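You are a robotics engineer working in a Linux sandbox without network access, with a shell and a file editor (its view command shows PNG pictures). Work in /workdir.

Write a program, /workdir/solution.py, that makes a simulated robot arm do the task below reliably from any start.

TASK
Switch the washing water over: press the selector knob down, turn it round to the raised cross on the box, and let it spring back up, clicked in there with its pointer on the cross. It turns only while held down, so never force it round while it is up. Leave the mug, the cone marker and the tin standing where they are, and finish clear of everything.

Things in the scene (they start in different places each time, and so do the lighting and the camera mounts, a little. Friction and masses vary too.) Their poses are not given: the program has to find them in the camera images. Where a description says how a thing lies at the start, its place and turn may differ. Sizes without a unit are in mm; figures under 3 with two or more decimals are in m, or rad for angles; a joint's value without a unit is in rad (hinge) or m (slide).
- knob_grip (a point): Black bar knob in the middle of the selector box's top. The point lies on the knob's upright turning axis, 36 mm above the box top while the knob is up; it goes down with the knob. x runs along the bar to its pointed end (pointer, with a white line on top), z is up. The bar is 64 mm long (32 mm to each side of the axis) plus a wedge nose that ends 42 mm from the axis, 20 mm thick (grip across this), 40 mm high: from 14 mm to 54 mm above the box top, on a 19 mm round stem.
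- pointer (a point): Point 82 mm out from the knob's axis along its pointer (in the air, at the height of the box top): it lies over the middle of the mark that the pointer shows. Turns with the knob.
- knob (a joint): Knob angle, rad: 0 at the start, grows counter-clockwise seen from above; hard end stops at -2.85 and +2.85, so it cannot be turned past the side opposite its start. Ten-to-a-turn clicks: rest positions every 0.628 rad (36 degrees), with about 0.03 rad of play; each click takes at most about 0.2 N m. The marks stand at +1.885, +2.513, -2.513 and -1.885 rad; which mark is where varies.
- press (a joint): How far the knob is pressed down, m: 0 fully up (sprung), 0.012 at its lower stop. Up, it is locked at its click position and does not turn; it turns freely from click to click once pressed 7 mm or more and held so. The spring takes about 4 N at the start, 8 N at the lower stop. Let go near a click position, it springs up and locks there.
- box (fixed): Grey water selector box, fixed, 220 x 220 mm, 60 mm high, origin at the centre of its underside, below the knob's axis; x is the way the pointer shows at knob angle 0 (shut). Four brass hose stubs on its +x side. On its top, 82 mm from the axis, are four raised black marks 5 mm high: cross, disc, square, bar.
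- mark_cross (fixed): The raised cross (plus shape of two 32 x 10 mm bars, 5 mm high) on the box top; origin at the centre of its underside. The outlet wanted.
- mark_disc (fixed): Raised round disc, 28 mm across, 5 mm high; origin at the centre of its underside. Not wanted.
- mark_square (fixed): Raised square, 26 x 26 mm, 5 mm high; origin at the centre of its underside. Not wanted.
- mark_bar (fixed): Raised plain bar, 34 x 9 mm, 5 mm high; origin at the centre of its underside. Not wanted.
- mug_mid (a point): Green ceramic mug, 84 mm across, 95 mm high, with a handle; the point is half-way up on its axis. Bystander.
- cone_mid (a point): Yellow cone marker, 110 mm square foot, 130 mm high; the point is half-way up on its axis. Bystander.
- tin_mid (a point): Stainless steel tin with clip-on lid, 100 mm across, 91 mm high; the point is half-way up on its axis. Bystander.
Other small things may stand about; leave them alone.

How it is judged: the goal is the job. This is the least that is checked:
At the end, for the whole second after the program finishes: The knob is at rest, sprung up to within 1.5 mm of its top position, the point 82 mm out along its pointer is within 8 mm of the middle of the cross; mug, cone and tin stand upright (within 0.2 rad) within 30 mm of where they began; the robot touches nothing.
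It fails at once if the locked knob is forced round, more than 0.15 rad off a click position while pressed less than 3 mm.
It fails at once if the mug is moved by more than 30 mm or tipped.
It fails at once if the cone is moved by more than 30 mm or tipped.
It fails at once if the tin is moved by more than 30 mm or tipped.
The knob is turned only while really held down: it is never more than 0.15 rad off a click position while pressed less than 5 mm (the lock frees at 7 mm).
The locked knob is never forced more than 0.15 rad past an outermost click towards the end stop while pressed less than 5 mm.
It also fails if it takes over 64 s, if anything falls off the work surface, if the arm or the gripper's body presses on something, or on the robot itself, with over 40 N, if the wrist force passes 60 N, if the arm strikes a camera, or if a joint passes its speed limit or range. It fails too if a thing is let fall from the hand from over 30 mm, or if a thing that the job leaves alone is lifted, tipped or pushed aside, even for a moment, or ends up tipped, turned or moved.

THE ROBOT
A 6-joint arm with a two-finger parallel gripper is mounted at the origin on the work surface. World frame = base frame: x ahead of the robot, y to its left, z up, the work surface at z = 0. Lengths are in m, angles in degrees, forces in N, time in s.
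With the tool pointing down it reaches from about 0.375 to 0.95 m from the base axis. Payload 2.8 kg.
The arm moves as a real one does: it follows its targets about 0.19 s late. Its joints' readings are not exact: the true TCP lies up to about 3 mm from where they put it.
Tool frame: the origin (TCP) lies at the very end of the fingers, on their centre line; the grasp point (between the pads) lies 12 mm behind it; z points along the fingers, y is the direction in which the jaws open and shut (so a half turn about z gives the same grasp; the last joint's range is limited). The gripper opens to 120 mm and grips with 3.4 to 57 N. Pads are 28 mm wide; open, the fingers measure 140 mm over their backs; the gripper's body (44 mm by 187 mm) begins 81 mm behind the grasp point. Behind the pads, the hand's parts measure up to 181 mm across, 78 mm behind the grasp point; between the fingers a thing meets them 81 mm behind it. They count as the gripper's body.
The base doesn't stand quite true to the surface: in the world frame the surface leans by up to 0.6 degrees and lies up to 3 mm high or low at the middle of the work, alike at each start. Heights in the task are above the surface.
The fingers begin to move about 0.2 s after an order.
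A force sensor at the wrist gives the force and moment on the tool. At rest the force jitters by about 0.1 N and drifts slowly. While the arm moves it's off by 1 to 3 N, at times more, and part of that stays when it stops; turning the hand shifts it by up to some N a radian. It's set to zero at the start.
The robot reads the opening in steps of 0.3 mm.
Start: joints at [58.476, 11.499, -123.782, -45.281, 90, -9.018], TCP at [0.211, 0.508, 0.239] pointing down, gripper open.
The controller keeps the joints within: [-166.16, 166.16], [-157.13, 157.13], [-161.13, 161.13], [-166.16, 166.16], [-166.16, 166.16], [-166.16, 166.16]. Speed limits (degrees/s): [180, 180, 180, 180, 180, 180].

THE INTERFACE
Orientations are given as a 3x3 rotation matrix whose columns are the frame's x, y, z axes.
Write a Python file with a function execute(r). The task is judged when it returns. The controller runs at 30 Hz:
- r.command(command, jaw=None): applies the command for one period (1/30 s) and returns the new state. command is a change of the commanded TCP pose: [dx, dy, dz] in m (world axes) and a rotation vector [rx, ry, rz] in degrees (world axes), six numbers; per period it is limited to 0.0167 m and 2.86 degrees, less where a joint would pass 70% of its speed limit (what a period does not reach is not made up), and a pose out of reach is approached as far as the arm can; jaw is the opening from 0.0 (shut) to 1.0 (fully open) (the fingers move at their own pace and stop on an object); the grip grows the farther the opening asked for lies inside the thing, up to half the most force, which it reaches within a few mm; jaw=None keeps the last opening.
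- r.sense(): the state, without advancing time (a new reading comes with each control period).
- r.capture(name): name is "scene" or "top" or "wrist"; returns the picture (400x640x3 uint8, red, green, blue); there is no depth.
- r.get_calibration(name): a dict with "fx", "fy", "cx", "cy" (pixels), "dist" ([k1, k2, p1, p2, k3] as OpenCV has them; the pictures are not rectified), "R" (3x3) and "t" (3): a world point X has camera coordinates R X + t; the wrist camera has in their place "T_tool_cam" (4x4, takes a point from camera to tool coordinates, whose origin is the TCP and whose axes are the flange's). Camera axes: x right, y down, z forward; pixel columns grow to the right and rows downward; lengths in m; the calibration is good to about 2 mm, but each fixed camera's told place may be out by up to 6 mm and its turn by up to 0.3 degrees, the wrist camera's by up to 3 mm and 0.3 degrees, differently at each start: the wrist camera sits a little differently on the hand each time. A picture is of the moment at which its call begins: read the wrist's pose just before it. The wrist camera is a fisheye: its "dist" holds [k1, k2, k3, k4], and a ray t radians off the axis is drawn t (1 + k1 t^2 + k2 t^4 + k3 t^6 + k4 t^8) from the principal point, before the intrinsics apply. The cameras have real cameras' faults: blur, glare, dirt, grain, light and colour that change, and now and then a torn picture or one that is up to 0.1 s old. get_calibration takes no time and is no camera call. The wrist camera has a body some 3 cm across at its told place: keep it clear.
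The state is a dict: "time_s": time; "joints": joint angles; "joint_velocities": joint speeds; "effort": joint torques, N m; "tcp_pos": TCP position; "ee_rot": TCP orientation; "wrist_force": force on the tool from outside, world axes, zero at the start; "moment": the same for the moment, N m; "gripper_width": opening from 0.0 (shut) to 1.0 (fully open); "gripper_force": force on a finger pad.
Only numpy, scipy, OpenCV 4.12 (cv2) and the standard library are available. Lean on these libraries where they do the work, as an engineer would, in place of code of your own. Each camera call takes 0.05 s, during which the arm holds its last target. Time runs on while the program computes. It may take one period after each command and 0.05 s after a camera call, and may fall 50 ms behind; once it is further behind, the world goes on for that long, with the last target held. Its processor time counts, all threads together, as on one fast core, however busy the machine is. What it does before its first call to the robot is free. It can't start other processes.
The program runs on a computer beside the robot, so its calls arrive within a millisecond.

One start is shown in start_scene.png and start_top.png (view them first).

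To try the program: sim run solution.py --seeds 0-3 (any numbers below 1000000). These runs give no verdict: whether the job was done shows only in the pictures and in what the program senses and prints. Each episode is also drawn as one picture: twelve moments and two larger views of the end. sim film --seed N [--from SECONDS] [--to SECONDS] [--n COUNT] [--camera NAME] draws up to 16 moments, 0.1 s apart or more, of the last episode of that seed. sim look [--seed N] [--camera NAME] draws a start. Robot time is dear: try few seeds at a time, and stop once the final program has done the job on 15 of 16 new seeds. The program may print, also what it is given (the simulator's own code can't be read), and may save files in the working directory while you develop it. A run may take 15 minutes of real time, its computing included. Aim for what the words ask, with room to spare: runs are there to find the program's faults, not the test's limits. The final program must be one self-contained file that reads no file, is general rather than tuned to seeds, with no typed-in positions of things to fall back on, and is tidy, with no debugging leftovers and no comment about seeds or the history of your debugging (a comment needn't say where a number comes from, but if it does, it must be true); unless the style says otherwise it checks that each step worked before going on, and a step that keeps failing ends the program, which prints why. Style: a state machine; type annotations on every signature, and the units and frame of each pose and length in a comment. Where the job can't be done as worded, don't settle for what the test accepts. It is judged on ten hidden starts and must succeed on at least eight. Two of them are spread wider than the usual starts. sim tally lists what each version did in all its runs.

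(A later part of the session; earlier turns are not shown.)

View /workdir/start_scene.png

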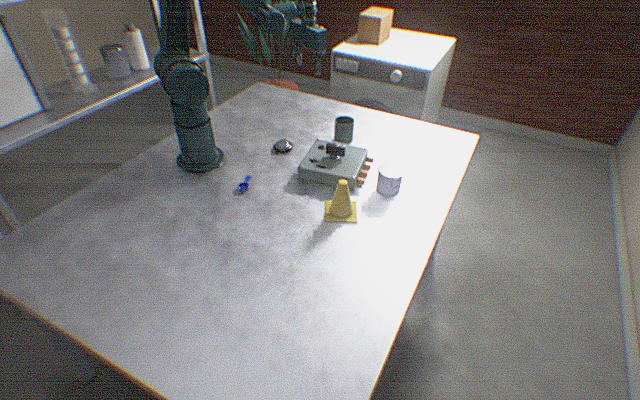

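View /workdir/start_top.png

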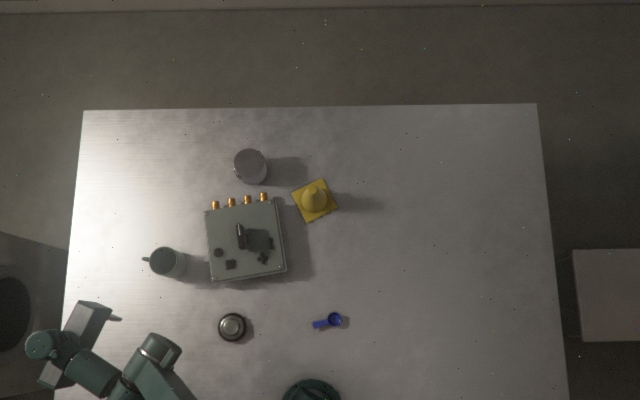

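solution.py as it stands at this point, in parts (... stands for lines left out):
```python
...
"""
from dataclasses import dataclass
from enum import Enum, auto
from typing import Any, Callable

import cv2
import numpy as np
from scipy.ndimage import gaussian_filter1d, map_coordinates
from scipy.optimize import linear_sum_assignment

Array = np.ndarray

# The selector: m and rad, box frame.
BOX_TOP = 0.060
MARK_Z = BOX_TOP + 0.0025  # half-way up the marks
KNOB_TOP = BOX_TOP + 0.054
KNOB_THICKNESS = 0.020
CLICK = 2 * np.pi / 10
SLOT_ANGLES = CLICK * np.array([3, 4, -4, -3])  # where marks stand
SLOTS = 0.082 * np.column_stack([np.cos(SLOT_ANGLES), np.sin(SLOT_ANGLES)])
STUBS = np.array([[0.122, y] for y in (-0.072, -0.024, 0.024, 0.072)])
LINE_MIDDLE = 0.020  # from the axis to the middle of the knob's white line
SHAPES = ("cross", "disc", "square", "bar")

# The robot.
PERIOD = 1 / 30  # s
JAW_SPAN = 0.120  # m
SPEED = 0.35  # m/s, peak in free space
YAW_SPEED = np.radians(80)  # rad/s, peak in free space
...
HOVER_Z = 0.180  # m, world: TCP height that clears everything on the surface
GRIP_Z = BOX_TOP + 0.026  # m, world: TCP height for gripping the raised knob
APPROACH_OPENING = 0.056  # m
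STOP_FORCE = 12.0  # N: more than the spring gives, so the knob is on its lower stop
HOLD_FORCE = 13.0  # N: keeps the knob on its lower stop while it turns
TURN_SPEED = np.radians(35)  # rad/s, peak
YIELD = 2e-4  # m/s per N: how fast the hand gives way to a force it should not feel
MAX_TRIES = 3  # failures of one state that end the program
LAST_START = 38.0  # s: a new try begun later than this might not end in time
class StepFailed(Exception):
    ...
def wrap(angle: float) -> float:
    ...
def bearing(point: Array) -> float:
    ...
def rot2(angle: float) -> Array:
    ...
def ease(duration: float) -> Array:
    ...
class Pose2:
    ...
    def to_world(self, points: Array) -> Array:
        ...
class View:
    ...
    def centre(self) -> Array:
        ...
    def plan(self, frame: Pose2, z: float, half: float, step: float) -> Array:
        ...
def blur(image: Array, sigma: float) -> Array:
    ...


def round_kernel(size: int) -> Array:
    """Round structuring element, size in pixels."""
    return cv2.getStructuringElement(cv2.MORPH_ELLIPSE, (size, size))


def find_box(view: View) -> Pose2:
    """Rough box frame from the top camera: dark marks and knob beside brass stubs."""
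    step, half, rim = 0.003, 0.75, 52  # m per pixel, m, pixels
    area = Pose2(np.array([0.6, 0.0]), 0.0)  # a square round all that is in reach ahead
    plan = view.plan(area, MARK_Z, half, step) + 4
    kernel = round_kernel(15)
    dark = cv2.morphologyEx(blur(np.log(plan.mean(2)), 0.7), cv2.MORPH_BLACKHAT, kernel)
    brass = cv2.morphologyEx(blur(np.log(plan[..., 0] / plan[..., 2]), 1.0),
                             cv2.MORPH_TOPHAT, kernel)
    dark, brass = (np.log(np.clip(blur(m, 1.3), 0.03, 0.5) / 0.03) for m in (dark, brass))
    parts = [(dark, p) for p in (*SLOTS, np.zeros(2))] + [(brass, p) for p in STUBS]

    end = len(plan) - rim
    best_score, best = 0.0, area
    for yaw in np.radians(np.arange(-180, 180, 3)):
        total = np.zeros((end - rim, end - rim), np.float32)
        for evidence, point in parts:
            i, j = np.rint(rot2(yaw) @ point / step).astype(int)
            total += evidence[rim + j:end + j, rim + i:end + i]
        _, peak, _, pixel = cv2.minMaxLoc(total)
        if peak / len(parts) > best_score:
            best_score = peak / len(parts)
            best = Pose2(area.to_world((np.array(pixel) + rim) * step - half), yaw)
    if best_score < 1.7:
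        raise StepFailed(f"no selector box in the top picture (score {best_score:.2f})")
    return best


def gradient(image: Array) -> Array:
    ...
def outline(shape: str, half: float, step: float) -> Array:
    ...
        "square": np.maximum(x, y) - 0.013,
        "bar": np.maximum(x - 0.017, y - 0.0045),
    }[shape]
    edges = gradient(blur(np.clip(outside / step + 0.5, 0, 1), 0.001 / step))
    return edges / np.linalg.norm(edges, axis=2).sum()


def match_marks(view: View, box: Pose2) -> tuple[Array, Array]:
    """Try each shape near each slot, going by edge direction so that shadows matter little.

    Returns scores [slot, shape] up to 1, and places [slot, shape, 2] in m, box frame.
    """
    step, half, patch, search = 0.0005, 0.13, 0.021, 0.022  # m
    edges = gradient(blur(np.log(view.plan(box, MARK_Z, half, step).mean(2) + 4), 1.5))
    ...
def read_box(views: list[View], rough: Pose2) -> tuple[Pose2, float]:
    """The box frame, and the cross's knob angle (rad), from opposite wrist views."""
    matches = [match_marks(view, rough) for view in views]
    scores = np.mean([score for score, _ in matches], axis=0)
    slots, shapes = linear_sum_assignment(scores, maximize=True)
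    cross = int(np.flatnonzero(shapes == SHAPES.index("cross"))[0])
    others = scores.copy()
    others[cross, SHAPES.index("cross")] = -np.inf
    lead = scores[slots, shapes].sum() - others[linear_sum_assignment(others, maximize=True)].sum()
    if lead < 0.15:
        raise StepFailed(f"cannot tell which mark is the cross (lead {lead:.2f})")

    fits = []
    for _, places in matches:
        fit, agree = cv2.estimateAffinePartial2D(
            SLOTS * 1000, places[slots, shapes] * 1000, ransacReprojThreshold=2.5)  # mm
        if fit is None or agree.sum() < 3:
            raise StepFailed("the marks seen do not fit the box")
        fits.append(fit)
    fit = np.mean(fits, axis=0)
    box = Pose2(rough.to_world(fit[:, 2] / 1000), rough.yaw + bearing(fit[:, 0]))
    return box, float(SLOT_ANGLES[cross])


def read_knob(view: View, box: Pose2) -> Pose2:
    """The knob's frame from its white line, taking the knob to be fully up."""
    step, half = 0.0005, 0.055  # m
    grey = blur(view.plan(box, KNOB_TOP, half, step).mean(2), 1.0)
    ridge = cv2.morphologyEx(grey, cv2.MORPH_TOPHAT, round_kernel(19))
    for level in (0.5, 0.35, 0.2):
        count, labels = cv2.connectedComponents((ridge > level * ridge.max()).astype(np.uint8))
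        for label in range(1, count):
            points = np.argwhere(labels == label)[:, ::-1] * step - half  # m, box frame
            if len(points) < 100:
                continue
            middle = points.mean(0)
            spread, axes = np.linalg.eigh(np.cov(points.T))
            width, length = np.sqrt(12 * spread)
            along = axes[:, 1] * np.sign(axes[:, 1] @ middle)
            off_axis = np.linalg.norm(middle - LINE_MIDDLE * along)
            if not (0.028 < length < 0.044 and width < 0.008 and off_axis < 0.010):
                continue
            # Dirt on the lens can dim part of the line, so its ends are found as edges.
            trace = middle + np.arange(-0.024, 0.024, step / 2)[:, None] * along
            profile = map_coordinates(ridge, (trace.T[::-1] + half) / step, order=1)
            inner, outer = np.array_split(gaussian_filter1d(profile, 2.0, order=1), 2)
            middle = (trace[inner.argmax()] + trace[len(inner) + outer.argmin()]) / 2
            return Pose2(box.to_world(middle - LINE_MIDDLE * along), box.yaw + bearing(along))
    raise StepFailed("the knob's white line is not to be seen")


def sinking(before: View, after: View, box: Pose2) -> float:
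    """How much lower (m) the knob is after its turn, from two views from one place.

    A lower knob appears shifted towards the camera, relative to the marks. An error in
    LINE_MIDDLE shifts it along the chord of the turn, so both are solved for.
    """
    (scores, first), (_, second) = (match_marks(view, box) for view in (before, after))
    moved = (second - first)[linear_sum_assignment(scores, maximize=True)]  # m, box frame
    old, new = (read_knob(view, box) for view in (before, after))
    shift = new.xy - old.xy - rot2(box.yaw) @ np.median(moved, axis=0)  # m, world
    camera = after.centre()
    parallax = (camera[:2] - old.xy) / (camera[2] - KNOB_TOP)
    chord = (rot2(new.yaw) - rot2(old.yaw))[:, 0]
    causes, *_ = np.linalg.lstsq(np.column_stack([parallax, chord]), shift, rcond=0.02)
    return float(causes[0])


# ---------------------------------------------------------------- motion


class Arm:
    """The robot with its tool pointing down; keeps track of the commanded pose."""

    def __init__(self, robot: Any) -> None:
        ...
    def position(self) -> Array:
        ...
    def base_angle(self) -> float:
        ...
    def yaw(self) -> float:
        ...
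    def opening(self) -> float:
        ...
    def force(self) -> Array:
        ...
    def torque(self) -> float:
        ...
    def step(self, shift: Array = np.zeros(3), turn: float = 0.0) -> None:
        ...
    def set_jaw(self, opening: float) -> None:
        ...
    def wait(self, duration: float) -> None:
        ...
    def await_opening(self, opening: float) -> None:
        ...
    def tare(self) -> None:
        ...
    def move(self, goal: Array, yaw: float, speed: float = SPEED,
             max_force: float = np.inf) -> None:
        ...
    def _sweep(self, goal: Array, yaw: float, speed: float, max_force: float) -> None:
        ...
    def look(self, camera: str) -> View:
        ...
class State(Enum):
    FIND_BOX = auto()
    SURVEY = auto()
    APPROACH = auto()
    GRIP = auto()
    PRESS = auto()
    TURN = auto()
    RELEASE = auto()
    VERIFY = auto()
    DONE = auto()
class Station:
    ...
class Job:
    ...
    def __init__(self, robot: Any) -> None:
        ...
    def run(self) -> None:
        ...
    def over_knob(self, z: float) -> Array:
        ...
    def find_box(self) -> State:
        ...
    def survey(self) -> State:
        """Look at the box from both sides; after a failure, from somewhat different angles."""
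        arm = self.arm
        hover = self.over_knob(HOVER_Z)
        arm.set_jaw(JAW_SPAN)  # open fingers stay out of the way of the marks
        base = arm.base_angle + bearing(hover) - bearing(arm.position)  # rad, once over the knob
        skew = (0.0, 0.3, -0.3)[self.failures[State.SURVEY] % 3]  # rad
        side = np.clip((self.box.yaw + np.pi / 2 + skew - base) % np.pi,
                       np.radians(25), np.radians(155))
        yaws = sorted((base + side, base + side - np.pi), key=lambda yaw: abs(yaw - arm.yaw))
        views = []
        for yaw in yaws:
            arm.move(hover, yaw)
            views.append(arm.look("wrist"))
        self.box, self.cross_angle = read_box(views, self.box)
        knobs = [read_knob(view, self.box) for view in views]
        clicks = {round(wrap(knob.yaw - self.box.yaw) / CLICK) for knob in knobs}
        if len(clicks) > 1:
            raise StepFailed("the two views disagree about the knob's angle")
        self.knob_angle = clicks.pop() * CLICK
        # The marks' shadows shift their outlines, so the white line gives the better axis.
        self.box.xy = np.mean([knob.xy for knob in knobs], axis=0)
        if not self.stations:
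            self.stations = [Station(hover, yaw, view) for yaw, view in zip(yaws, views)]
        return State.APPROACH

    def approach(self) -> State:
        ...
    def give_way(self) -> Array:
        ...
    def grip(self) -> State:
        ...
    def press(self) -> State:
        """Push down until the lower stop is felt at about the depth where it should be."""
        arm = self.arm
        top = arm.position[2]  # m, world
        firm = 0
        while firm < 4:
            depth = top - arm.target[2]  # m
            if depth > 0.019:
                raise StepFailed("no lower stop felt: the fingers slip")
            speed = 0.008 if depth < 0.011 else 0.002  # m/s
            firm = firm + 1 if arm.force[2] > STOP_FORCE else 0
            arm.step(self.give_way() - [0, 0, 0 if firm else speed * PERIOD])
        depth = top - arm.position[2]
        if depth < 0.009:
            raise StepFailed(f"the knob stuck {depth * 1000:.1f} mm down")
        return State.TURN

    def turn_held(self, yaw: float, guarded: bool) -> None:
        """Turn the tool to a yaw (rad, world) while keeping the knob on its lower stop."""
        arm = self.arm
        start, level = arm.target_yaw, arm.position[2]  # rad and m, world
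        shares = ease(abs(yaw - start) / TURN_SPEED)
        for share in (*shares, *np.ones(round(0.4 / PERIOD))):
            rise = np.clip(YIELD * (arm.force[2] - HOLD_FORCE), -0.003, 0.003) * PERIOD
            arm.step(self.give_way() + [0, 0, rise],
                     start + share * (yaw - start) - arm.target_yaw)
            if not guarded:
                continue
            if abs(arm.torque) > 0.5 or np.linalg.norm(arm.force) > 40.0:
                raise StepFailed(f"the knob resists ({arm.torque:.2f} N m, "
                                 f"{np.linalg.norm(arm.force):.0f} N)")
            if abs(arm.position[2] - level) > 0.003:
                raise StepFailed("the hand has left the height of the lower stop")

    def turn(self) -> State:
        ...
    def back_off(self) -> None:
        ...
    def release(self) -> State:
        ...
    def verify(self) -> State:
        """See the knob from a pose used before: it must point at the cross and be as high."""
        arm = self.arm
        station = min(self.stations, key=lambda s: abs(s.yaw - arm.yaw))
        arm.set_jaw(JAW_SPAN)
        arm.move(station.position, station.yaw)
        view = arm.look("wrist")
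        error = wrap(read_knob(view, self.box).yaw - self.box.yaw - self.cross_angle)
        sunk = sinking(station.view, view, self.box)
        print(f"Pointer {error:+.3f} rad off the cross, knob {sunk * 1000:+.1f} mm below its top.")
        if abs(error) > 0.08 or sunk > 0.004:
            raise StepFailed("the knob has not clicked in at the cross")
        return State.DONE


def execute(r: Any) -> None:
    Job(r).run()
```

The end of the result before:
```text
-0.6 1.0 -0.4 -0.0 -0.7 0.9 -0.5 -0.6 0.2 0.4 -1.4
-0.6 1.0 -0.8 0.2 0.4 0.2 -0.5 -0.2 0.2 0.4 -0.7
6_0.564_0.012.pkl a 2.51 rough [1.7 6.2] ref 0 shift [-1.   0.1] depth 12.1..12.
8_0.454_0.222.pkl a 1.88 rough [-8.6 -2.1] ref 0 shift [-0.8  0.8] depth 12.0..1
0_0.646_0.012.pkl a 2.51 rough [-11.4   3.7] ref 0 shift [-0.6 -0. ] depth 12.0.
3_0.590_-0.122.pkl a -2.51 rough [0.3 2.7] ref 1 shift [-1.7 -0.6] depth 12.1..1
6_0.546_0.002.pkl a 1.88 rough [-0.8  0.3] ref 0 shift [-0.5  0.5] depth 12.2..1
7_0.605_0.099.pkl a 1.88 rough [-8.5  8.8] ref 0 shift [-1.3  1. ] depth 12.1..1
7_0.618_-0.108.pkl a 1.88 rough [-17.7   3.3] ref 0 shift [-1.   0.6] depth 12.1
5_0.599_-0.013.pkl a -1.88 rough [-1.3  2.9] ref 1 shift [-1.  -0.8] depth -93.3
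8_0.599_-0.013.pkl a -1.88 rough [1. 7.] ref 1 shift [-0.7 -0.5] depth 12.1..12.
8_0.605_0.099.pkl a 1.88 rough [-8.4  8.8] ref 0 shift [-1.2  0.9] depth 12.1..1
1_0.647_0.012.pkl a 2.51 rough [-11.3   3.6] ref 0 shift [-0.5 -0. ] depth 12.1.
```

```bash
cd /workdir; python3 - <<'E'
s=open('solution.py').read()
def rep(a,b):
    global s
    assert s.count(a)==1,a
    s=s.replace(a,b)
a=s.index("def sinking");b=s.index("# ---------------------------------------------------------------- motion")
s=s[:a]+'''def sinking(before: Pose2, after: Pose2, camera: Array) -> float:
    """How much lower (m) the knob is after its turn, seen twice from one place (m, world).

    A lower knob appears shifted towards the camera. An error in LINE_MIDDLE shifts it
    along the chord of the turn, so both are solved for.
    """
    parallax = (camera[:2] - before.xy) / (camera[2] - KNOB_TOP)
    chord = (rot2(after.yaw) - rot2(before.yaw))[:, 0]
    causes, *_ = np.linalg.lstsq(np.column_stack([parallax, chord]), after.xy - before.xy,
                                 rcond=0.02)
    return float(causes[0])


'''+s[b:]
rep("    view: View\n","    knob: Pose2  # how the raised knob appeared from there\n")
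rep("Station(hover, yaw, view) for yaw, view in zip(yaws, views)","Station(hover, yaw, knob) for yaw, knob in zip(yaws, knobs)")
rep("""        error = wrap(read_knob(view, self.box).yaw - self.box.yaw - self.cross_angle)
        sunk = sinking(station.view, view, self.box)
""","""        knob = read_knob(view, self.box)
        error = wrap(knob.yaw - self.box.yaw - self.cross_angle)
        sunk = sinking(station.knob, knob, view.centre())
""")
rep("LINE_MIDDLE = 0.020 ","LINE_MIDDLE = 0.0205 ")
rep("if depth < 0.009:","if depth < 0.010:")
rep("abs(arm.position[2] - level) > 0.003","abs(arm.position[2] - level) > 0.002")
open('solution.py','w').write(s)
E
sed -n '255,600p' solution.py; sim run solution.py --seeds 5000-5007
```

```text
            middle = (trace[inner.argmax()] + trace[len(inner) + outer.argmin()]) / 2
            return Pose2(box.to_world(middle - LINE_MIDDLE * along), box.yaw + bearing(along))
    raise StepFailed("the knob's white line is not to be seen")


def sinking(before: Pose2, after: Pose2, camera: Array) -> float:
    """How much lower (m) the knob is after its turn, seen twice from one place (m, world).

    A lower knob appears shifted towards the camera. An error in LINE_MIDDLE shifts it
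    along the chord of the turn, so both are solved for.
    """
    parallax = (camera[:2] - before.xy) / (camera[2] - KNOB_TOP)
    chord = (rot2(after.yaw) - rot2(before.yaw))[:, 0]
    causes, *_ = np.linalg.lstsq(np.column_stack([parallax, chord]), after.xy - before.xy,
                                 rcond=0.02)
    return float(causes[0])


# ---------------------------------------------------------------- motion


class Arm:
    """The robot with its tool pointing down; keeps track of the commanded pose."""

    def __init__(self, robot: Any) -> None:
        self.robot = robot
        self.state: dict[str, Any] = robot.sense()
        self.force_zero = np.zeros(3)  # N, world
        self.torque_zero = 0.0  # N m about world z
        self.target, self.target_yaw = self.position, self.yaw  # m and rad, world

    @property
    def position(self) -> Array:
        """TCP position, m, world."""
        return np.array(self.state["tcp_pos"])

    @property
    def base_angle(self) -> float:
        """First joint, rad: the tool's yaw when the last joint is in mid-range."""
        return float(np.radians(self.state["joints"][0]))

    @property
    def yaw(self) -> float:
        """Tool yaw, rad, world; not wrapped, so that it tells where the last joint is."""
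        return self.base_angle - float(np.radians(self.state["joints"][5]))

    @property
    def opening(self) -> float:
        """Gap between the pads, m."""
        return self.state["gripper_width"] * JAW_SPAN

    @property
    def force(self) -> Array:
        """Force on the tool since the last tare, N, world."""
        return self.state["wrist_force"] - self.force_zero

    @property
    def torque(self) -> float:
        """Moment on the tool about world z since the last tare, N m."""
        return self.state["moment"][2] - self.torque_zero

    def step(self, shift: Array = np.zeros(3), turn: float = 0.0) -> None:
        """One period: shift the target (m, world) and turn it about world z (rad)."""
        self.target = self.target + shift
        self.target_yaw += turn
        self.state = self.robot.command([*shift, 0.0, 0.0, np.degrees(turn)])

    def set_jaw(self, opening: float) -> None:
        """Order an opening (m) without waiting for the fingers."""
        self.state = self.robot.command(np.zeros(6), jaw=opening / JAW_SPAN)

    def wait(self, duration: float) -> None:
        """Hold the target for a time (s)."""
        for _ in range(round(duration / PERIOD)):
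            self.step()

    def await_opening(self, opening: float) -> None:
        """Wait until the fingers have got to an opening (m) that was ordered."""
        for _ in range(round(3.0 / PERIOD)):
            if abs(self.opening - opening) < 0.003:
                return
            self.step()
        raise StepFailed(f"the fingers stopped at {self.opening * 1000:.0f} mm")

    def tare(self) -> None:
        """Zero the force and torque; the tool must be at rest and touch nothing."""
        readings = []
        for _ in range(6):
            self.step()
            readings.append([*self.state["wrist_force"], self.state["moment"][2]])
        mean = np.mean(readings, axis=0)
        self.force_zero, self.torque_zero = mean[:3], mean[3]

    def move(self, goal: Array, yaw: float, speed: float = SPEED,
             max_force: float = np.inf) -> None:
        """Free move to a TCP position (m, world) and yaw (rad), sweeping round the base.

        Fails if the force passes max_force (N) or the arm does not get there.
        """
        for _ in range(3):
            self._sweep(goal, yaw, speed, max_force)
            self.wait(0.5)
            miss = np.linalg.norm(goal - self.position)
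            if miss < 0.004 and abs(yaw - self.yaw) < 0.01:  # joint friction leaves a little
                return
            self.target, self.target_yaw = self.position, self.yaw
        raise StepFailed(f"the arm stopped {miss * 1000:.0f} mm from its goal")

    def _sweep(self, goal: Array, yaw: float, speed: float, max_force: float) -> None:
        """Lead the target to the goal (m, rad, world), evenly in cylinder coordinates."""
        start, end = (np.array([np.hypot(*p[:2]), bearing(p), p[2], a])
                      for p, a in ((self.target, self.target_yaw), (goal, yaw)))
        duration = max(np.linalg.norm(goal - self.target) / speed,
                       abs(yaw - self.target_yaw) / YAW_SPEED)
        for share in ease(duration):
            radius, swing, z, angle = start + share * (end - start)
            point = np.array([radius * np.cos(swing), radius * np.sin(swing), z])
            self.step(point - self.target, angle - self.target_yaw)
            if np.linalg.norm(self.force) > max_force:
                raise StepFailed("the hand met something on its way")

    def look(self, camera: str) -> View:
        """The median of three pictures, against grain and torn frames; needs a still arm."""
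        calibration = self.robot.get_calibration(camera)
        state = self.robot.sense()
        image = np.median([self.robot.capture(camera) for _ in range(3)], axis=0)
        on_wrist = camera == "wrist"
        if on_wrist:
            tool = np.eye(4)  # tool to world, m
            tool[:3, :3], tool[:3, 3] = state["ee_rot"], state["tcp_pos"]
            world_to_camera = np.linalg.inv(tool @ calibration["T_tool_cam"])[:3]
        else:
            world_to_camera = np.column_stack([calibration["R"], calibration["t"]])
        return View(image.astype(np.float32), calibration, world_to_camera, on_wrist)


# ---------------------------------------------------------------- the job


class State(Enum):
    FIND_BOX = auto()
    SURVEY = auto()
    APPROACH = auto()
    GRIP = auto()
    PRESS = auto()
    TURN = auto()
    RELEASE = auto()
    VERIFY = auto()
    DONE = auto()


@dataclass
class Station:
    """A pose that the knob was seen from before it was touched."""

    position: Array  # TCP, m, world
    yaw: float  # tool, rad, world
    knob: Pose2  # how the raised knob appeared from there


class Job:
    """The state machine: each handler checks its own step and returns the next state."""

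    def __init__(self, robot: Any) -> None:
        self.arm = Arm(robot)
        self.box = Pose2(np.zeros(2), 0.0)  # set by FIND_BOX, refined by SURVEY
        self.failures = dict.fromkeys(State, 0)
        self.stations: list[Station] = []
        self.cross_angle = 0.0  # rad: the knob angle wanted
        self.knob_angle = 0.0  # rad: the click that the knob was last seen at
        self.grip_yaw = 0.0  # rad, world: tool yaw when gripping the knob at that click

    def run(self) -> None:
        """Work through the states, backing off and trying again after a failure."""
        handlers: dict[State, Callable[[], State]] = {
            State.FIND_BOX: self.find_box, State.SURVEY: self.survey,
            State.APPROACH: self.approach, State.GRIP: self.grip,
            State.PRESS: self.press, State.TURN: self.turn,
            State.RELEASE: self.release, State.VERIFY: self.verify,
        }
        state = State.FIND_BOX
        while state is not State.DONE:
            try:
                state = handlers[state]()
            except StepFailed as failure:
                print(f"{state.name} failed: {failure}")
                self.failures[state] += 1
                try:
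                    self.back_off()
                except StepFailed as stuck:
                    print(f"Giving up, cannot get clear: {stuck}")
                    return
                if self.failures[state] >= MAX_TRIES:
                    print(f"Giving up: {state.name} keeps failing.")
                    return
                if self.arm.state["time_s"] > LAST_START:
                    print("Giving up: no time for another try.")
                    return
                if state is not State.FIND_BOX:
                    state = State.SURVEY
        print("Done: the knob is up with its pointer on the cross.")

    def over_knob(self, z: float) -> Array:
        """The point on the knob's axis at world height z; m, world."""
        return np.array([*self.box.xy, z])

    def find_box(self) -> State:
        """Find the box roughly; after a failure, swing aside first in case the arm hides it."""
        arm = self.arm
        if self.failures[State.FIND_BOX]:
            swing = np.copysign(0.25, bearing(arm.position))  # rad about world z
            arm.move(np.array([*rot2(swing) @ arm.position[:2], arm.position[2]]), arm.yaw + swing)
        self.box = find_box(arm.look("top"))
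        return State.SURVEY

    def survey(self) -> State:
        """Look at the box from both sides; after a failure, from somewhat different angles."""
        arm = self.arm
        hover = self.over_knob(HOVER_Z)
        arm.set_jaw(JAW_SPAN)  # open fingers stay out of the way of the marks
        base = arm.base_angle + bearing(hover) - bearing(arm.position)  # rad, once over the knob
        skew = (0.0, 0.3, -0.3)[self.failures[State.SURVEY] % 3]  # rad
        side = np.clip((self.box.yaw + np.pi / 2 + skew - base) % np.pi,
                       np.radians(25), np.radians(155))
        yaws = sorted((base + side, base + side - np.pi), key=lambda yaw: abs(yaw - arm.yaw))
        views = []
        for yaw in yaws:
            arm.move(hover, yaw)
            views.append(arm.look("wrist"))
        self.box, self.cross_angle = read_box(views, self.box)
        knobs = [read_knob(view, self.box) for view in views]
        clicks = {round(wrap(knob.yaw - self.box.yaw) / CLICK) for knob in knobs}
        if len(clicks) > 1:
            raise StepFailed("the two views disagree about the knob's angle")
        self.knob_angle = clicks.pop() * CLICK
        # The marks' shadows shift their outlines, so the white line gives the better axis.
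        self.box.xy = np.mean([knob.xy for knob in knobs], axis=0)
        if not self.stations:
            self.stations = [Station(hover, yaw, knob) for yaw, knob in zip(yaws, knobs)]
        return State.APPROACH

    def approach(self) -> State:
        """Straddle the bar, in the way that leaves the last joint most room for the turn."""
        arm = self.arm
        turn = self.cross_angle - self.knob_angle
        half_way = self.box.yaw + self.knob_angle + turn / 2 - arm.base_angle
        self.grip_yaw = arm.base_angle + wrap(2 * half_way) / 2 - turn / 2
        arm.set_jaw(APPROACH_OPENING)
        arm.move(self.over_knob(KNOB_TOP + 0.045), self.grip_yaw)
        arm.await_opening(APPROACH_OPENING)
        arm.tare()
        arm.move(self.over_knob(GRIP_Z), self.grip_yaw, speed=0.05, max_force=10.0)
        return State.GRIP

    def give_way(self) -> Array:
        """This period's level shift (m, world) that eases a side load off the knob's stem."""
        side = self.arm.force[:2]
        load = side - np.clip(side, -1.5, 1.5)  # N, less what may be sensor error
        return np.array([*np.clip(YIELD * load, -0.004, 0.004), 0.0]) * PERIOD

    def grip(self) -> State:
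        """Shut the fingers until they hold something as thick as the bar."""
        arm = self.arm
        arm.tare()
        arm.set_jaw(0.0)
        held = 0
        for _ in range(round(3.0 / PERIOD)):
            arm.step(self.give_way())
            on_bar = abs(arm.opening - KNOB_THICKNESS) < 0.003
            held = held + 1 if on_bar and arm.state["gripper_force"] > 15.0 else 0
            if held * PERIOD > 0.4:
                return State.PRESS
        raise StepFailed(f"no firm hold on the bar (opening {arm.opening * 1000:.0f} mm)")

    def press(self) -> State:
        """Push down until the lower stop is felt at about the depth where it should be."""
        arm = self.arm
        top = arm.position[2]  # m, world
        firm = 0
        while firm < 4:
            depth = top - arm.target[2]  # m
            if depth > 0.019:
                raise StepFailed("no lower stop felt: the fingers slip")
            speed = 0.008 if depth < 0.011 else 0.002  # m/s
            firm = firm + 1 if arm.force[2] > STOP_FORCE else 0
            arm.step(self.give_way() - [0, 0, 0 if firm else speed * PERIOD])
        depth = top - arm.position[2]
        if depth < 0.010:
            raise StepFailed(f"the knob stuck {depth * 1000:.1f} mm down")
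        return State.TURN

    def turn_held(self, yaw: float, guarded: bool) -> None:
        """Turn the tool to a yaw (rad, world) while keeping the knob on its lower stop."""
        arm = self.arm
        start, level = arm.target_yaw, arm.position[2]  # rad and m, world
        shares = ease(abs(yaw - start) / TURN_SPEED)
        for share in (*shares, *np.ones(round(0.4 / PERIOD))):
            rise = np.clip(YIELD * (arm.force[2] - HOLD_FORCE), -0.003, 0.003) * PERIOD
            arm.step(self.give_way() + [0, 0, rise],
                     start + share * (yaw - start) - arm.target_yaw)
            if not guarded:
                continue
            if abs(arm.torque) > 0.5 or np.linalg.norm(arm.force) > 40.0:
                raise StepFailed(f"the knob resists ({arm.torque:.2f} N m, "
                                 f"{np.linalg.norm(arm.force):.0f} N)")
            if abs(arm.position[2] - level) > 0.002:
                raise StepFailed("the hand has left the height of the lower stop")

    def turn(self) -> State:
        """Turn the held knob to the cross."""
        arm = self.arm
        goal = self.grip_yaw + self.cross_angle - self.knob_angle  # rad, world
        try:
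            self.turn_held(goal, guarded=True)
            if abs(arm.yaw - goal) > 0.03:
                raise StepFailed(f"the hand stopped {abs(arm.yaw - goal):.2f} rad from the cross")
        except StepFailed:
            # The knob may only be let go at a click.
            clicks = np.trunc((arm.yaw - self.grip_yaw) / CLICK)
            self.turn_held(self.grip_yaw + clicks * CLICK, guarded=False)
            raise
        return State.RELEASE

    def back_off(self) -> None:
        """If the hand is down at the knob, open it and rise straight to the hover height."""
        arm = self.arm
        if arm.position[2] > HOVER_Z - 0.01:
            return
        arm.set_jaw(APPROACH_OPENING)
        arm.await_opening(APPROACH_OPENING)
        arm.move(np.array([*arm.target[:2], HOVER_Z]), arm.target_yaw, speed=0.15)

    def release(self) -> State:
        """Let the knob spring up, and get clear of it."""
        self.back_off()
        return State.VERIFY

    def verify(self) -> State:
        """See the knob from a pose used before: it must point at the cross and be as high."""
        arm = self.arm
        station = min(self.stations, key=lambda s: abs(s.yaw - arm.yaw))
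        arm.set_jaw(JAW_SPAN)
        arm.move(station.position, station.yaw)
        view = arm.look("wrist")
        knob = read_knob(view, self.box)
        error = wrap(knob.yaw - self.box.yaw - self.cross_angle)
seed 5000: ran (26.61 s, 0.14 s of it while the program computed)
  peaks (forces smoothed over 0.04 s; joint_speed as a share of its limit): {'wrist_N': 23.84, 'joint_speed': 0.45}
  printed:
    Pointer -0.001 rad off the cross, knob -0.7 mm below its top.
    Done: the knob is up with its pointer on the cross.
seed 5001: ran (25.55 s, 0.12 s of it while the program computed)
  peaks (forces smoothed over 0.04 s; joint_speed as a share of its limit): {'wrist_N': 19.53, 'joint_speed': 0.44}
  printed:
    Pointer -0.003 rad off the cross, knob +1.3 mm below its top.
    Done: the knob is up with its pointer on the cross.
seed 5002: ran (25.74 s, 0.07 s of it while the program computed)
  peaks (forces smoothed over 0.04 s; joint_speed as a share of its limit): {'wrist_N': 17.23, 'joint_speed': 0.44}
  printed:
    Pointer -0.002 rad off the cross, knob +1.1 mm below its top.
    Done: the knob is up with its pointer on the cross.
seed 5003: ran (24.9 s, 0.13 s of it while the program computed)
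  peaks (forces smoothed over 0.04 s; joint_speed as a share of its limit): {'wrist_N': 16.99, 'joint_speed': 0.44}
  printed:
    Pointer +0.003 rad off the cross, knob -0.1 mm below its top.
    Done: the knob is up with its pointer on the cross.
seed 5004: ran (26.15 s, 0.12 s of it while the program computed)
  peaks (forces smoothed over 0.04 s; joint_speed as a share of its limit): {'wrist_N': 18.45, 'joint_speed': 0.45}
  printed:
    Pointer +0.003 rad off the cross, knob -0.4 mm below its top.
    Done: the knob is up with its pointer on the cross.
seed 5005: ran (26.07 s, 0.07 s of it while the program computed)
  peaks (forces smoothed over 0.04 s; joint_speed as a share of its limit): {'wrist_N': 18.28, 'joint_speed': 0.44}
  printed:
    Pointer +0.002 rad off the cross, knob +0.2 mm below its top.
    Done: the knob is up with its pointer on the cross.
seed 5006: ran (26.02 s, 0.16 s of it while the program computed)
  peaks (forces smoothed over 0.04 s; joint_speed as a share of its limit): {'wrist_N': 20.04, 'joint_speed': 0.45}
  printed:
    Pointer +0.001 rad off the cross, knob +1.3 mm below its top.
    Done: the knob is up with its pointer on the cross.
seed 5007: ran (39.62 s, 0.28 s of it while the program computed)
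  peaks (forces smoothed over 0.04 s; joint_speed as a share of its limit): {'wrist_N': 15.87, 'joint_speed': 0.44}
  printed:
    Pointer +0.009 rad off the cross, knob +5.9 mm below its top.
    VERIFY failed: the knob has not clicked in at the cross
    SURVEY failed: the knob's white line is not to be seen
    SURVEY failed: the knob's white line is not to be seen
    SURVEY failed: the knob's white line is not to be seen
    Giving up: SURVEY keeps failing.
seed 5000 drawn, picture: /workdir/pics/film_23_5000.png
seed 5001 drawn, picture: /workdir/pics/film_23_5001.png
seed 5002 drawn, picture: /workdir/pics/film_23_5002.png
seed 5003 drawn, picture: /workdir/pics/film_23_5003.png
seed 5004 drawn, picture: /workdir/pics/film_23_5004.png
seed 5005 drawn, picture: /workdir/pics/film_23_5005.png
seed 5006 drawn, picture: /workdir/pics/film_23_5006.png
seed 5007 drawn, picture: /workdir/pics/film_23_5007.png
8 run
```

View /workdir/pics/film_23_5007.png

```bash
cd /workdir; cat solution.py tail.py > dev.py; sim run dev.py --seeds 5007 | grep -v drawn; cat > dbg.py <<'E'
import solution as S,pickle,glob,numpy as np,cv2
f=sorted(glob.glob('d/r_*'))[-1]
L,V=pickle.load(open(f,'rb'));V=[S.View(v[0].astype(np.float32),*v[1:]) for v in V]
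b=S.find_box(V[0]);box,a=S.read_box(V[1:3],b);ims=[]
for v in V[1:]:
    try: k=S.read_knob(v,box);print(S.rot2(-box.yaw)@(k.xy-box.xy),k.yaw-box.yaw,v.centre())
    except Exception as e: print(e)
    im=v.plan(box,.114,.055,.0005);g=S.blur(im.mean(2),1);r=cv2.morphologyEx(g,cv2.MORPH_TOPHAT,S.round_kernel(19))
    ims.append(np.vstack([im,np.dstack([r/r.max()*255,(r>.5*r.max())*255.,r/r.max()*255]),v.image[90:311,210:431]]))
cv2.imwrite('m.png',np.hstack(ims).astype(np.uint8)[...,::-1])
E
python3 dbg.py
```

View /workdir/m.png

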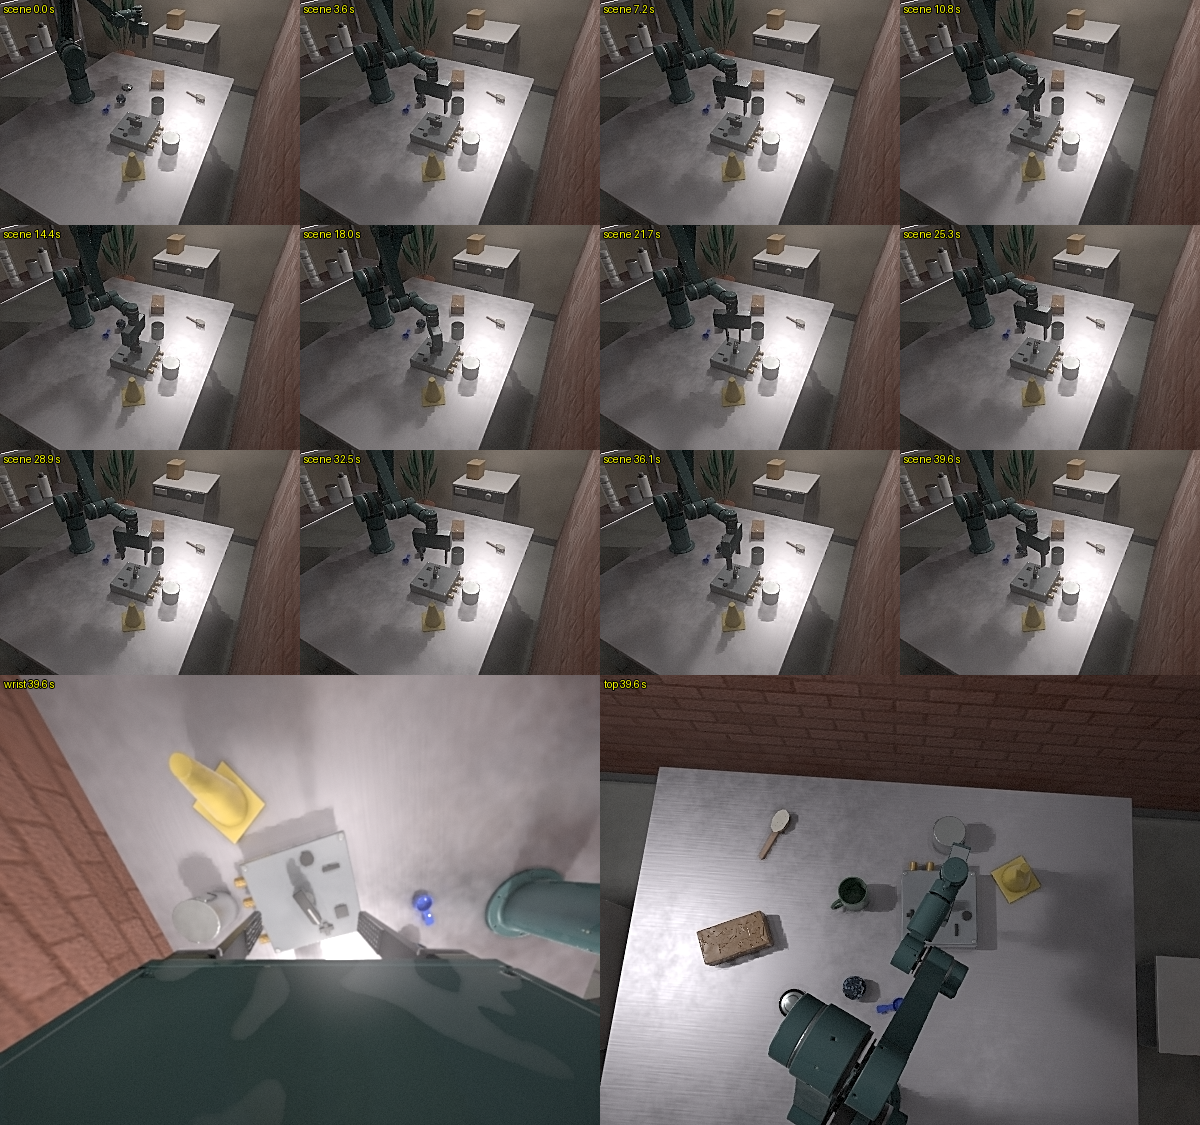

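```text
seed 5007: ran (39.71 s, 0.38 s of it while the program computed)
  peaks (forces smoothed over 0.04 s; joint_speed as a share of its limit): {'wrist_N': 15.87, 'joint_speed': 0.44}
  printed:
    Pointer +0.009 rad off the cross, knob +5.9 mm below its top.
    VERIFY failed: the knob has not clicked in at the cross
    SURVEY failed: the knob's white line is not to be seen
    SURVEY failed: the knob's white line is not to be seen
    SURVEY failed: the knob's white line is not to be seen
    Giving up: SURVEY keeps failing.
    /workdir/d/r_1799216072_0.546_-0.168.pkl yaw 3.7 cross 1.88
1 run
[-0.00430021  0.00199345] 0.017044348931897588 [ 0.52476476 -0.09723525  0.34322265]
[0.00340907 0.00374874] 0.0061467317003030195 [ 0.56190195 -0.23403947  0.34296927]
[-0.00300864  0.0026048 ] 1.894527750452657 [ 0.52465913 -0.09658457  0.34296868]
[-0.00300308  0.00232516] 1.8937712745006778 [ 0.52708806 -0.0983202   0.34344081]
the knob's white line is not to be seen
the knob's white line is not to be seen
[-0.00280169  0.00161359] 1.8945994770334262 [ 0.50722492 -0.10903253  0.34291313]
[-0.00315418  0.00319244] 1.8917653562373475 [ 0.54756199 -0.09750538  0.34292482]
the knob's white line is not to be seen
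```

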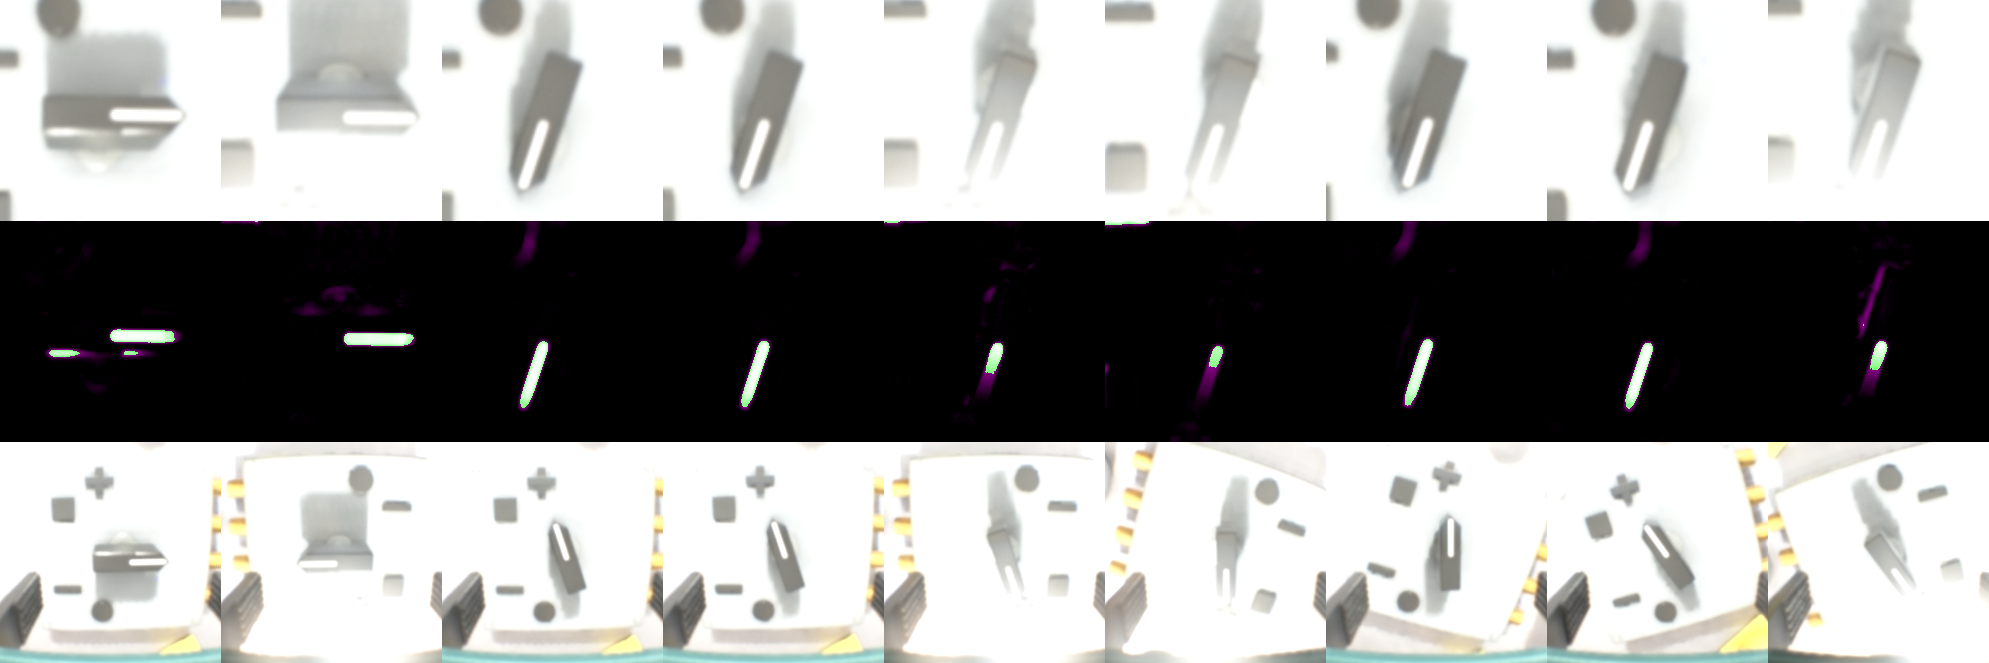

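```bash
cd /workdir; cp solution.py old.py; python3 - <<'E'
s=open('solution.py').read()
def rep(a,b):
    global s
    assert s.count(a)==1,a
    s=s.replace(a,b)
a=s.index("def read_knob");b=s.index("def sinking")
s=s[:a]+'''def read_knob(view: View, box: Pose2) -> Pose2:
    """The knob's frame from its white line, taking the knob to be fully up.

    The line's tip is left out, since in glare it merges with the box behind it.
    """
    step, half, search = 0.0005, 0.055, 0.010  # m
    grey = blur(view.plan(box, KNOB_TOP, half, step).mean(2), 1.0)
    x, y = np.meshgrid(np.arange(-24, 57) * step, np.arange(-12, 13) * step)  # m, knob frame
    outside = np.maximum(LINE_START - x, np.abs(y) - LINE_WIDTH / 2)  # m
    template = blur(np.clip(0.5 - outside / step, 0, 1).astype(np.float32), 0.001 / step)
    corner = np.array([x[0, 0], y[0, 0]])  # m, knob frame

    best_score, warp = -1.0, np.zeros((2, 3))  # warp: template pixel to plan pixel
    size = tuple(n + 2 * round(search / step) for n in template.shape[::-1])
    for angle in np.radians(np.arange(0, 360, 6)):
        turned = np.column_stack([rot2(angle), (rot2(angle) @ (corner - search) + half) / step])
        window = cv2.warpAffine(grey, turned, size, flags=cv2.INTER_LINEAR | cv2.WARP_INVERSE_MAP)
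        match = cv2.matchTemplate(window, template, cv2.TM_CCOEFF_NORMED)
        _, score, _, pixel = cv2.minMaxLoc(match)
        if score > best_score:
            best_score, warp = score, np.column_stack([rot2(angle), turned @ [*pixel, 1]])
    try:
        best_score, warp = cv2.findTransformECC(
            template, grey, warp.astype(np.float32), cv2.MOTION_EUCLIDEAN,
            (cv2.TERM_CRITERIA_COUNT | cv2.TERM_CRITERIA_EPS, 50, 1e-5), None, 1)
    except cv2.error:
        best_score = 0.0
    if best_score < 0.65:
        raise StepFailed(f"the knob's white line is not to be seen (score {best_score:.2f})")
    axis = warp @ [*(-corner / step), 1] * step - half  # m, box frame
    return Pose2(box.to_world(axis), box.yaw + bearing(warp[:, 0]))


'''+s[b:]
rep("from scipy.ndimage import gaussian_filter1d, map_coordinates\n","")
a=s.index("LINE_MIDDLE = ");b=s.index("SHAPES =")
s=s[:a]+"LINE_START = 0.003  # from the axis to the inner end of the knob's white line\nLINE_WIDTH = 0.005\n"+s[b:]
rep("An error in LINE_MIDDLE","An error in LINE_START")
rep("""        if fit is None or agree.sum() < 3:
            raise StepFailed("the marks seen do not fit the box")
        fits.append(fit)
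""","""        if fit is not None and agree.sum() >= 3:  # glare can spoil one of the views
            fits.append(fit)
    if not fits:
        raise StepFailed("the marks seen do not fit the box")
""")
rep("(0.0, 0.3, -0.3)","(0.0, 1.0, -1.0)")
a=s.index("    def verify");b=s.index("def execute")
s=s[:a]+'''    def check_from(self, station: Station) -> None:
        """Look at the knob: it must point at the cross and be as high as it was before."""
        self.arm.move(station.position, station.yaw)
        view = self.arm.look("wrist")
        knob = read_knob(view, self.box)
        error = wrap(knob.yaw - self.box.yaw - self.cross_angle)  # rad
        sunk = sinking(station.knob, knob, view.centre())  # m
        print(f"Pointer {error:+.3f} rad off the cross, knob {sunk * 1000:+.1f} mm below its top.")
        if abs(error) > 0.08 or sunk > 0.004:
            raise StepFailed("the knob has not clicked in at the cross")

    def verify(self) -> State:
        """Check the result from the nearer station, and from the other if that leaves doubt."""
        self.arm.set_jaw(JAW_SPAN)
        near, far = sorted(self.stations, key=lambda station: abs(station.yaw - self.arm.yaw))
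        try:
            self.check_from(near)
        except StepFailed as doubt:
            print(f"Looking from the other side: {doubt}")
            self.check_from(far)
        return State.DONE


'''+s[b:]
open('solution.py','w').write(s)
E
cat > off4.py <<'E'
import pickle,glob,numpy as np,time,types,sys,solution,old
np.set_printoptions(precision=1,suppress=True,linewidth=200)
src=open('solution.py').read().replace("    if best_score < 0.65","    SC.append(best_score)\n    if best_score < 0.65").replace("    if lead <","    LD.append(lead)\n    if lead <")
S=types.ModuleType('M');sys.modules['M']=S;exec(src,S.__dict__);S.SC=[];S.LD=[]
for f in sorted(glob.glob('d/r_*')):
    L,V=pickle.load(open(f,'rb'));V=[S.View(v[0].astype(np.float32),*v[1:]) for v in V]
    b=S.find_box(V[0]);box,a=S.read_box(V[1:3],b);S.SC.clear();t=time.time();K=[S.read_knob(v,box) for v in V[1:]];t=(time.time()-t)/len(K)
    e=3 if len(V)>9 else len(V)-1
    ref=int(np.argmin([np.linalg.norm(v.centre()-V[e].centre()) for v in V[1:3]]))
    O=[old.read_knob(v,box) for v in V[1:3]]
    print(f[13:30],f'lead {S.LD[-1]:.2f}','sc',np.array(S.SC)*100,'err',np.array([S.wrap(k.yaw-box.yaw+S.CLICK/2)%S.CLICK-S.CLICK/2 for k in K])*1e3,'vs old',S.rot2(-box.yaw)@(K[0].xy+K[1].xy-O[0].xy-O[1].xy)*500,'shift',S.rot2(-box.yaw)@(K[e-1].xy-K[ref].xy)*1e3,'sunk',round(S.sinking(K[ref],K[e-1],V[e].centre())*1e3,1),round(t,3))
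    if len(V)>9:
        print([round(S.wrap(k.yaw-box.yaw),2) for k in K])
        for i in (4,6,8): print(S.read_box(V[i:i+2],b)[1],S.LD[-1], (K[i-1].xy+K[i].xy-K[0].xy-K[1].xy)*500)
E
python3 off4.py
```

```text
Traceback (most recent call last):
  File "/workdir/off4.py", line 7, in <module>
    b=S.find_box(V[0]);box,a=S.read_box(V[1:3],b);S.SC.clear();t=time.time();K=[S.read_knob(v,box) for v in V[1:]];t=(time.time()-t)/len(K)
                                                                                ~~~~~~~~~~~^^^^^^^
  File "<string>", line 264, in read_knob
M.StepFailed: the knob's white line is not to be seen (score 0.47)
```

```bash
cd /workdir; python3 - <<'E'
s=open('solution.py').read()
a=s.index("    best_score, warp = -1.0");b=s.index("def sinking")
s=s[:a]+'''    size = tuple(n + 2 * round(search / step) for n in template.shape[::-1])
    trials = []
    for angle in np.radians(np.arange(0, 360, 6)):
        to_plan = np.column_stack([rot2(angle), (rot2(angle) @ (corner - search) + half) / step])
        window = cv2.warpAffine(grey, to_plan, size, flags=cv2.INTER_LINEAR | cv2.WARP_INVERSE_MAP)
        _, score, _, pixel = cv2.minMaxLoc(
            cv2.matchTemplate(window, template, cv2.TM_CCOEFF_NORMED))
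        trials.append((score, angle, to_plan, window, pixel))
    _, angle, to_plan, window, pixel = max(trials, key=lambda trial: trial[0])
    to_window = np.column_stack([np.eye(2), pixel]).astype(np.float32)
    try:
        score, to_window = cv2.findTransformECC(template, window, to_window, cv2.MOTION_EUCLIDEAN)
    except cv2.error:  # no convergence
        score = 0.0
    if score < 0.65:
        raise StepFailed(f"the knob's white line is not to be seen (score {score:.2f})")
    axis = to_plan @ [*(to_window @ [*(-corner / step), 1]), 1] * step - half  # m, box frame
    return Pose2(box.to_world(axis), box.yaw + angle + bearing(to_window[:, 0]))


'''+s[b:]
open('solution.py','w').write(s)
E
sed -i 's/    if best_score < 0.65","    SC.append(best_score)\\n    if best_score < 0.65/    if score < 0.65","    SC.append(score)\\n    if score < 0.65/' off4.py; python3 off4.py
```

```text
6_0.564_0.012.pkl lead 0.45 sc [99.8 99.1 99.7] err [ 2.4  7.1 -5.2] vs old [ 0.6 -0.1] shift [-1.3  0.3] sunk -0.5 0.064
8_0.454_0.222.pkl lead 0.49 sc [99.8 99.2 99.7] err [0.8 6.7 6.1] vs old [ 0.6 -0. ] shift [-0.8  0.6] sunk 0.2 0.048
0_0.646_0.012.pkl lead 0.52 sc [99.8 99.7 99.7] err [ 0.2  5.4 -0.1] vs old [ 0.7 -0. ] shift [-0.9  0. ] sunk -1.0 0.062
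3_0.590_-0.122.pk lead 0.47 sc [98.8 99.3 98.2] err [ 7.2  6.4 -3.2] vs old [ 0.1 -0.1] shift [-0.9 -0.4] sunk 0.4 0.053
6_0.546_0.002.pkl lead 0.44 sc [99.6 99.  99.8] err [-3.3 -2.8 -2.1] vs old [0.8 0. ] shift [-0.9  0.5] sunk -0.6 0.065
7_0.605_0.099.pkl lead 0.58 sc [99.7 99.5 99.5] err [8.2 6.1 2. ] vs old [ 0.3 -0.1] shift [-0.9  0.7] sunk -0.0 0.059
7_0.618_-0.108.pk lead 0.50 sc [99.6 94.  99.6] err [10.8 22.   6. ] vs old [ 0.2 -0.2] shift [-0.9  0.7] sunk 0.2 0.059
5_0.599_-0.013.pk lead 0.53 sc [97.9 99.7 96.  94.8 99.8 96.3 99.5 99.6] err [-10.   -1.8   4.5   4.   -0.5   8.1  -5.3   9.2] vs old [0.1 0.1] shift [-1.1 -1. ] sunk -0.5 0.063
8_0.599_-0.013.pk lead 0.55 sc [99.6 95.5 95.4] err [ -6.1   8.5 -14. ] vs old [ 0.5 -0. ] shift [-0.2  0.2] sunk -1.2 0.058
8_0.605_0.099.pkl lead 0.55 sc [99.7 99.5 99.5] err [ 7.   1.7 -1.2] vs old [ 0.3 -0.1] shift [-0.8  0.5] sunk -0.1 0.062
1_0.647_0.012.pkl lead 0.52 sc [99.8 99.7 99.7] err [ 1.6  7.8 -1.1] vs old [0.8 0. ] shift [-1.1  0.2] sunk -0.6 0.069
2_0.546_-0.168.pk lead 0.54 sc [97.1 89.9 99.  99.1 82.9 86.4 99.  98.6 81.8] err [16.7 37.5  7.8  8.3 23.3 18.6 11.3  3.6 12.1] vs old [ 0.7 -0.2] shift [-0.2  0.4] sunk 0.9 0.066
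[np.float64(0.02), np.float64(0.04), np.float64(1.89), np.float64(1.89), np.float64(1.91), np.float64(1.9), np.float64(1.9), np.float64(1.89), np.float64(1.9)]
1.8849555921538759 0.5325895361602306 [ 0.1 -0.1]
1.8849555921538759 0.5306752845644951 [-0.   0.2]
1.8849555921538759 0.5324954800307751 [-0.1 -0.2]
```

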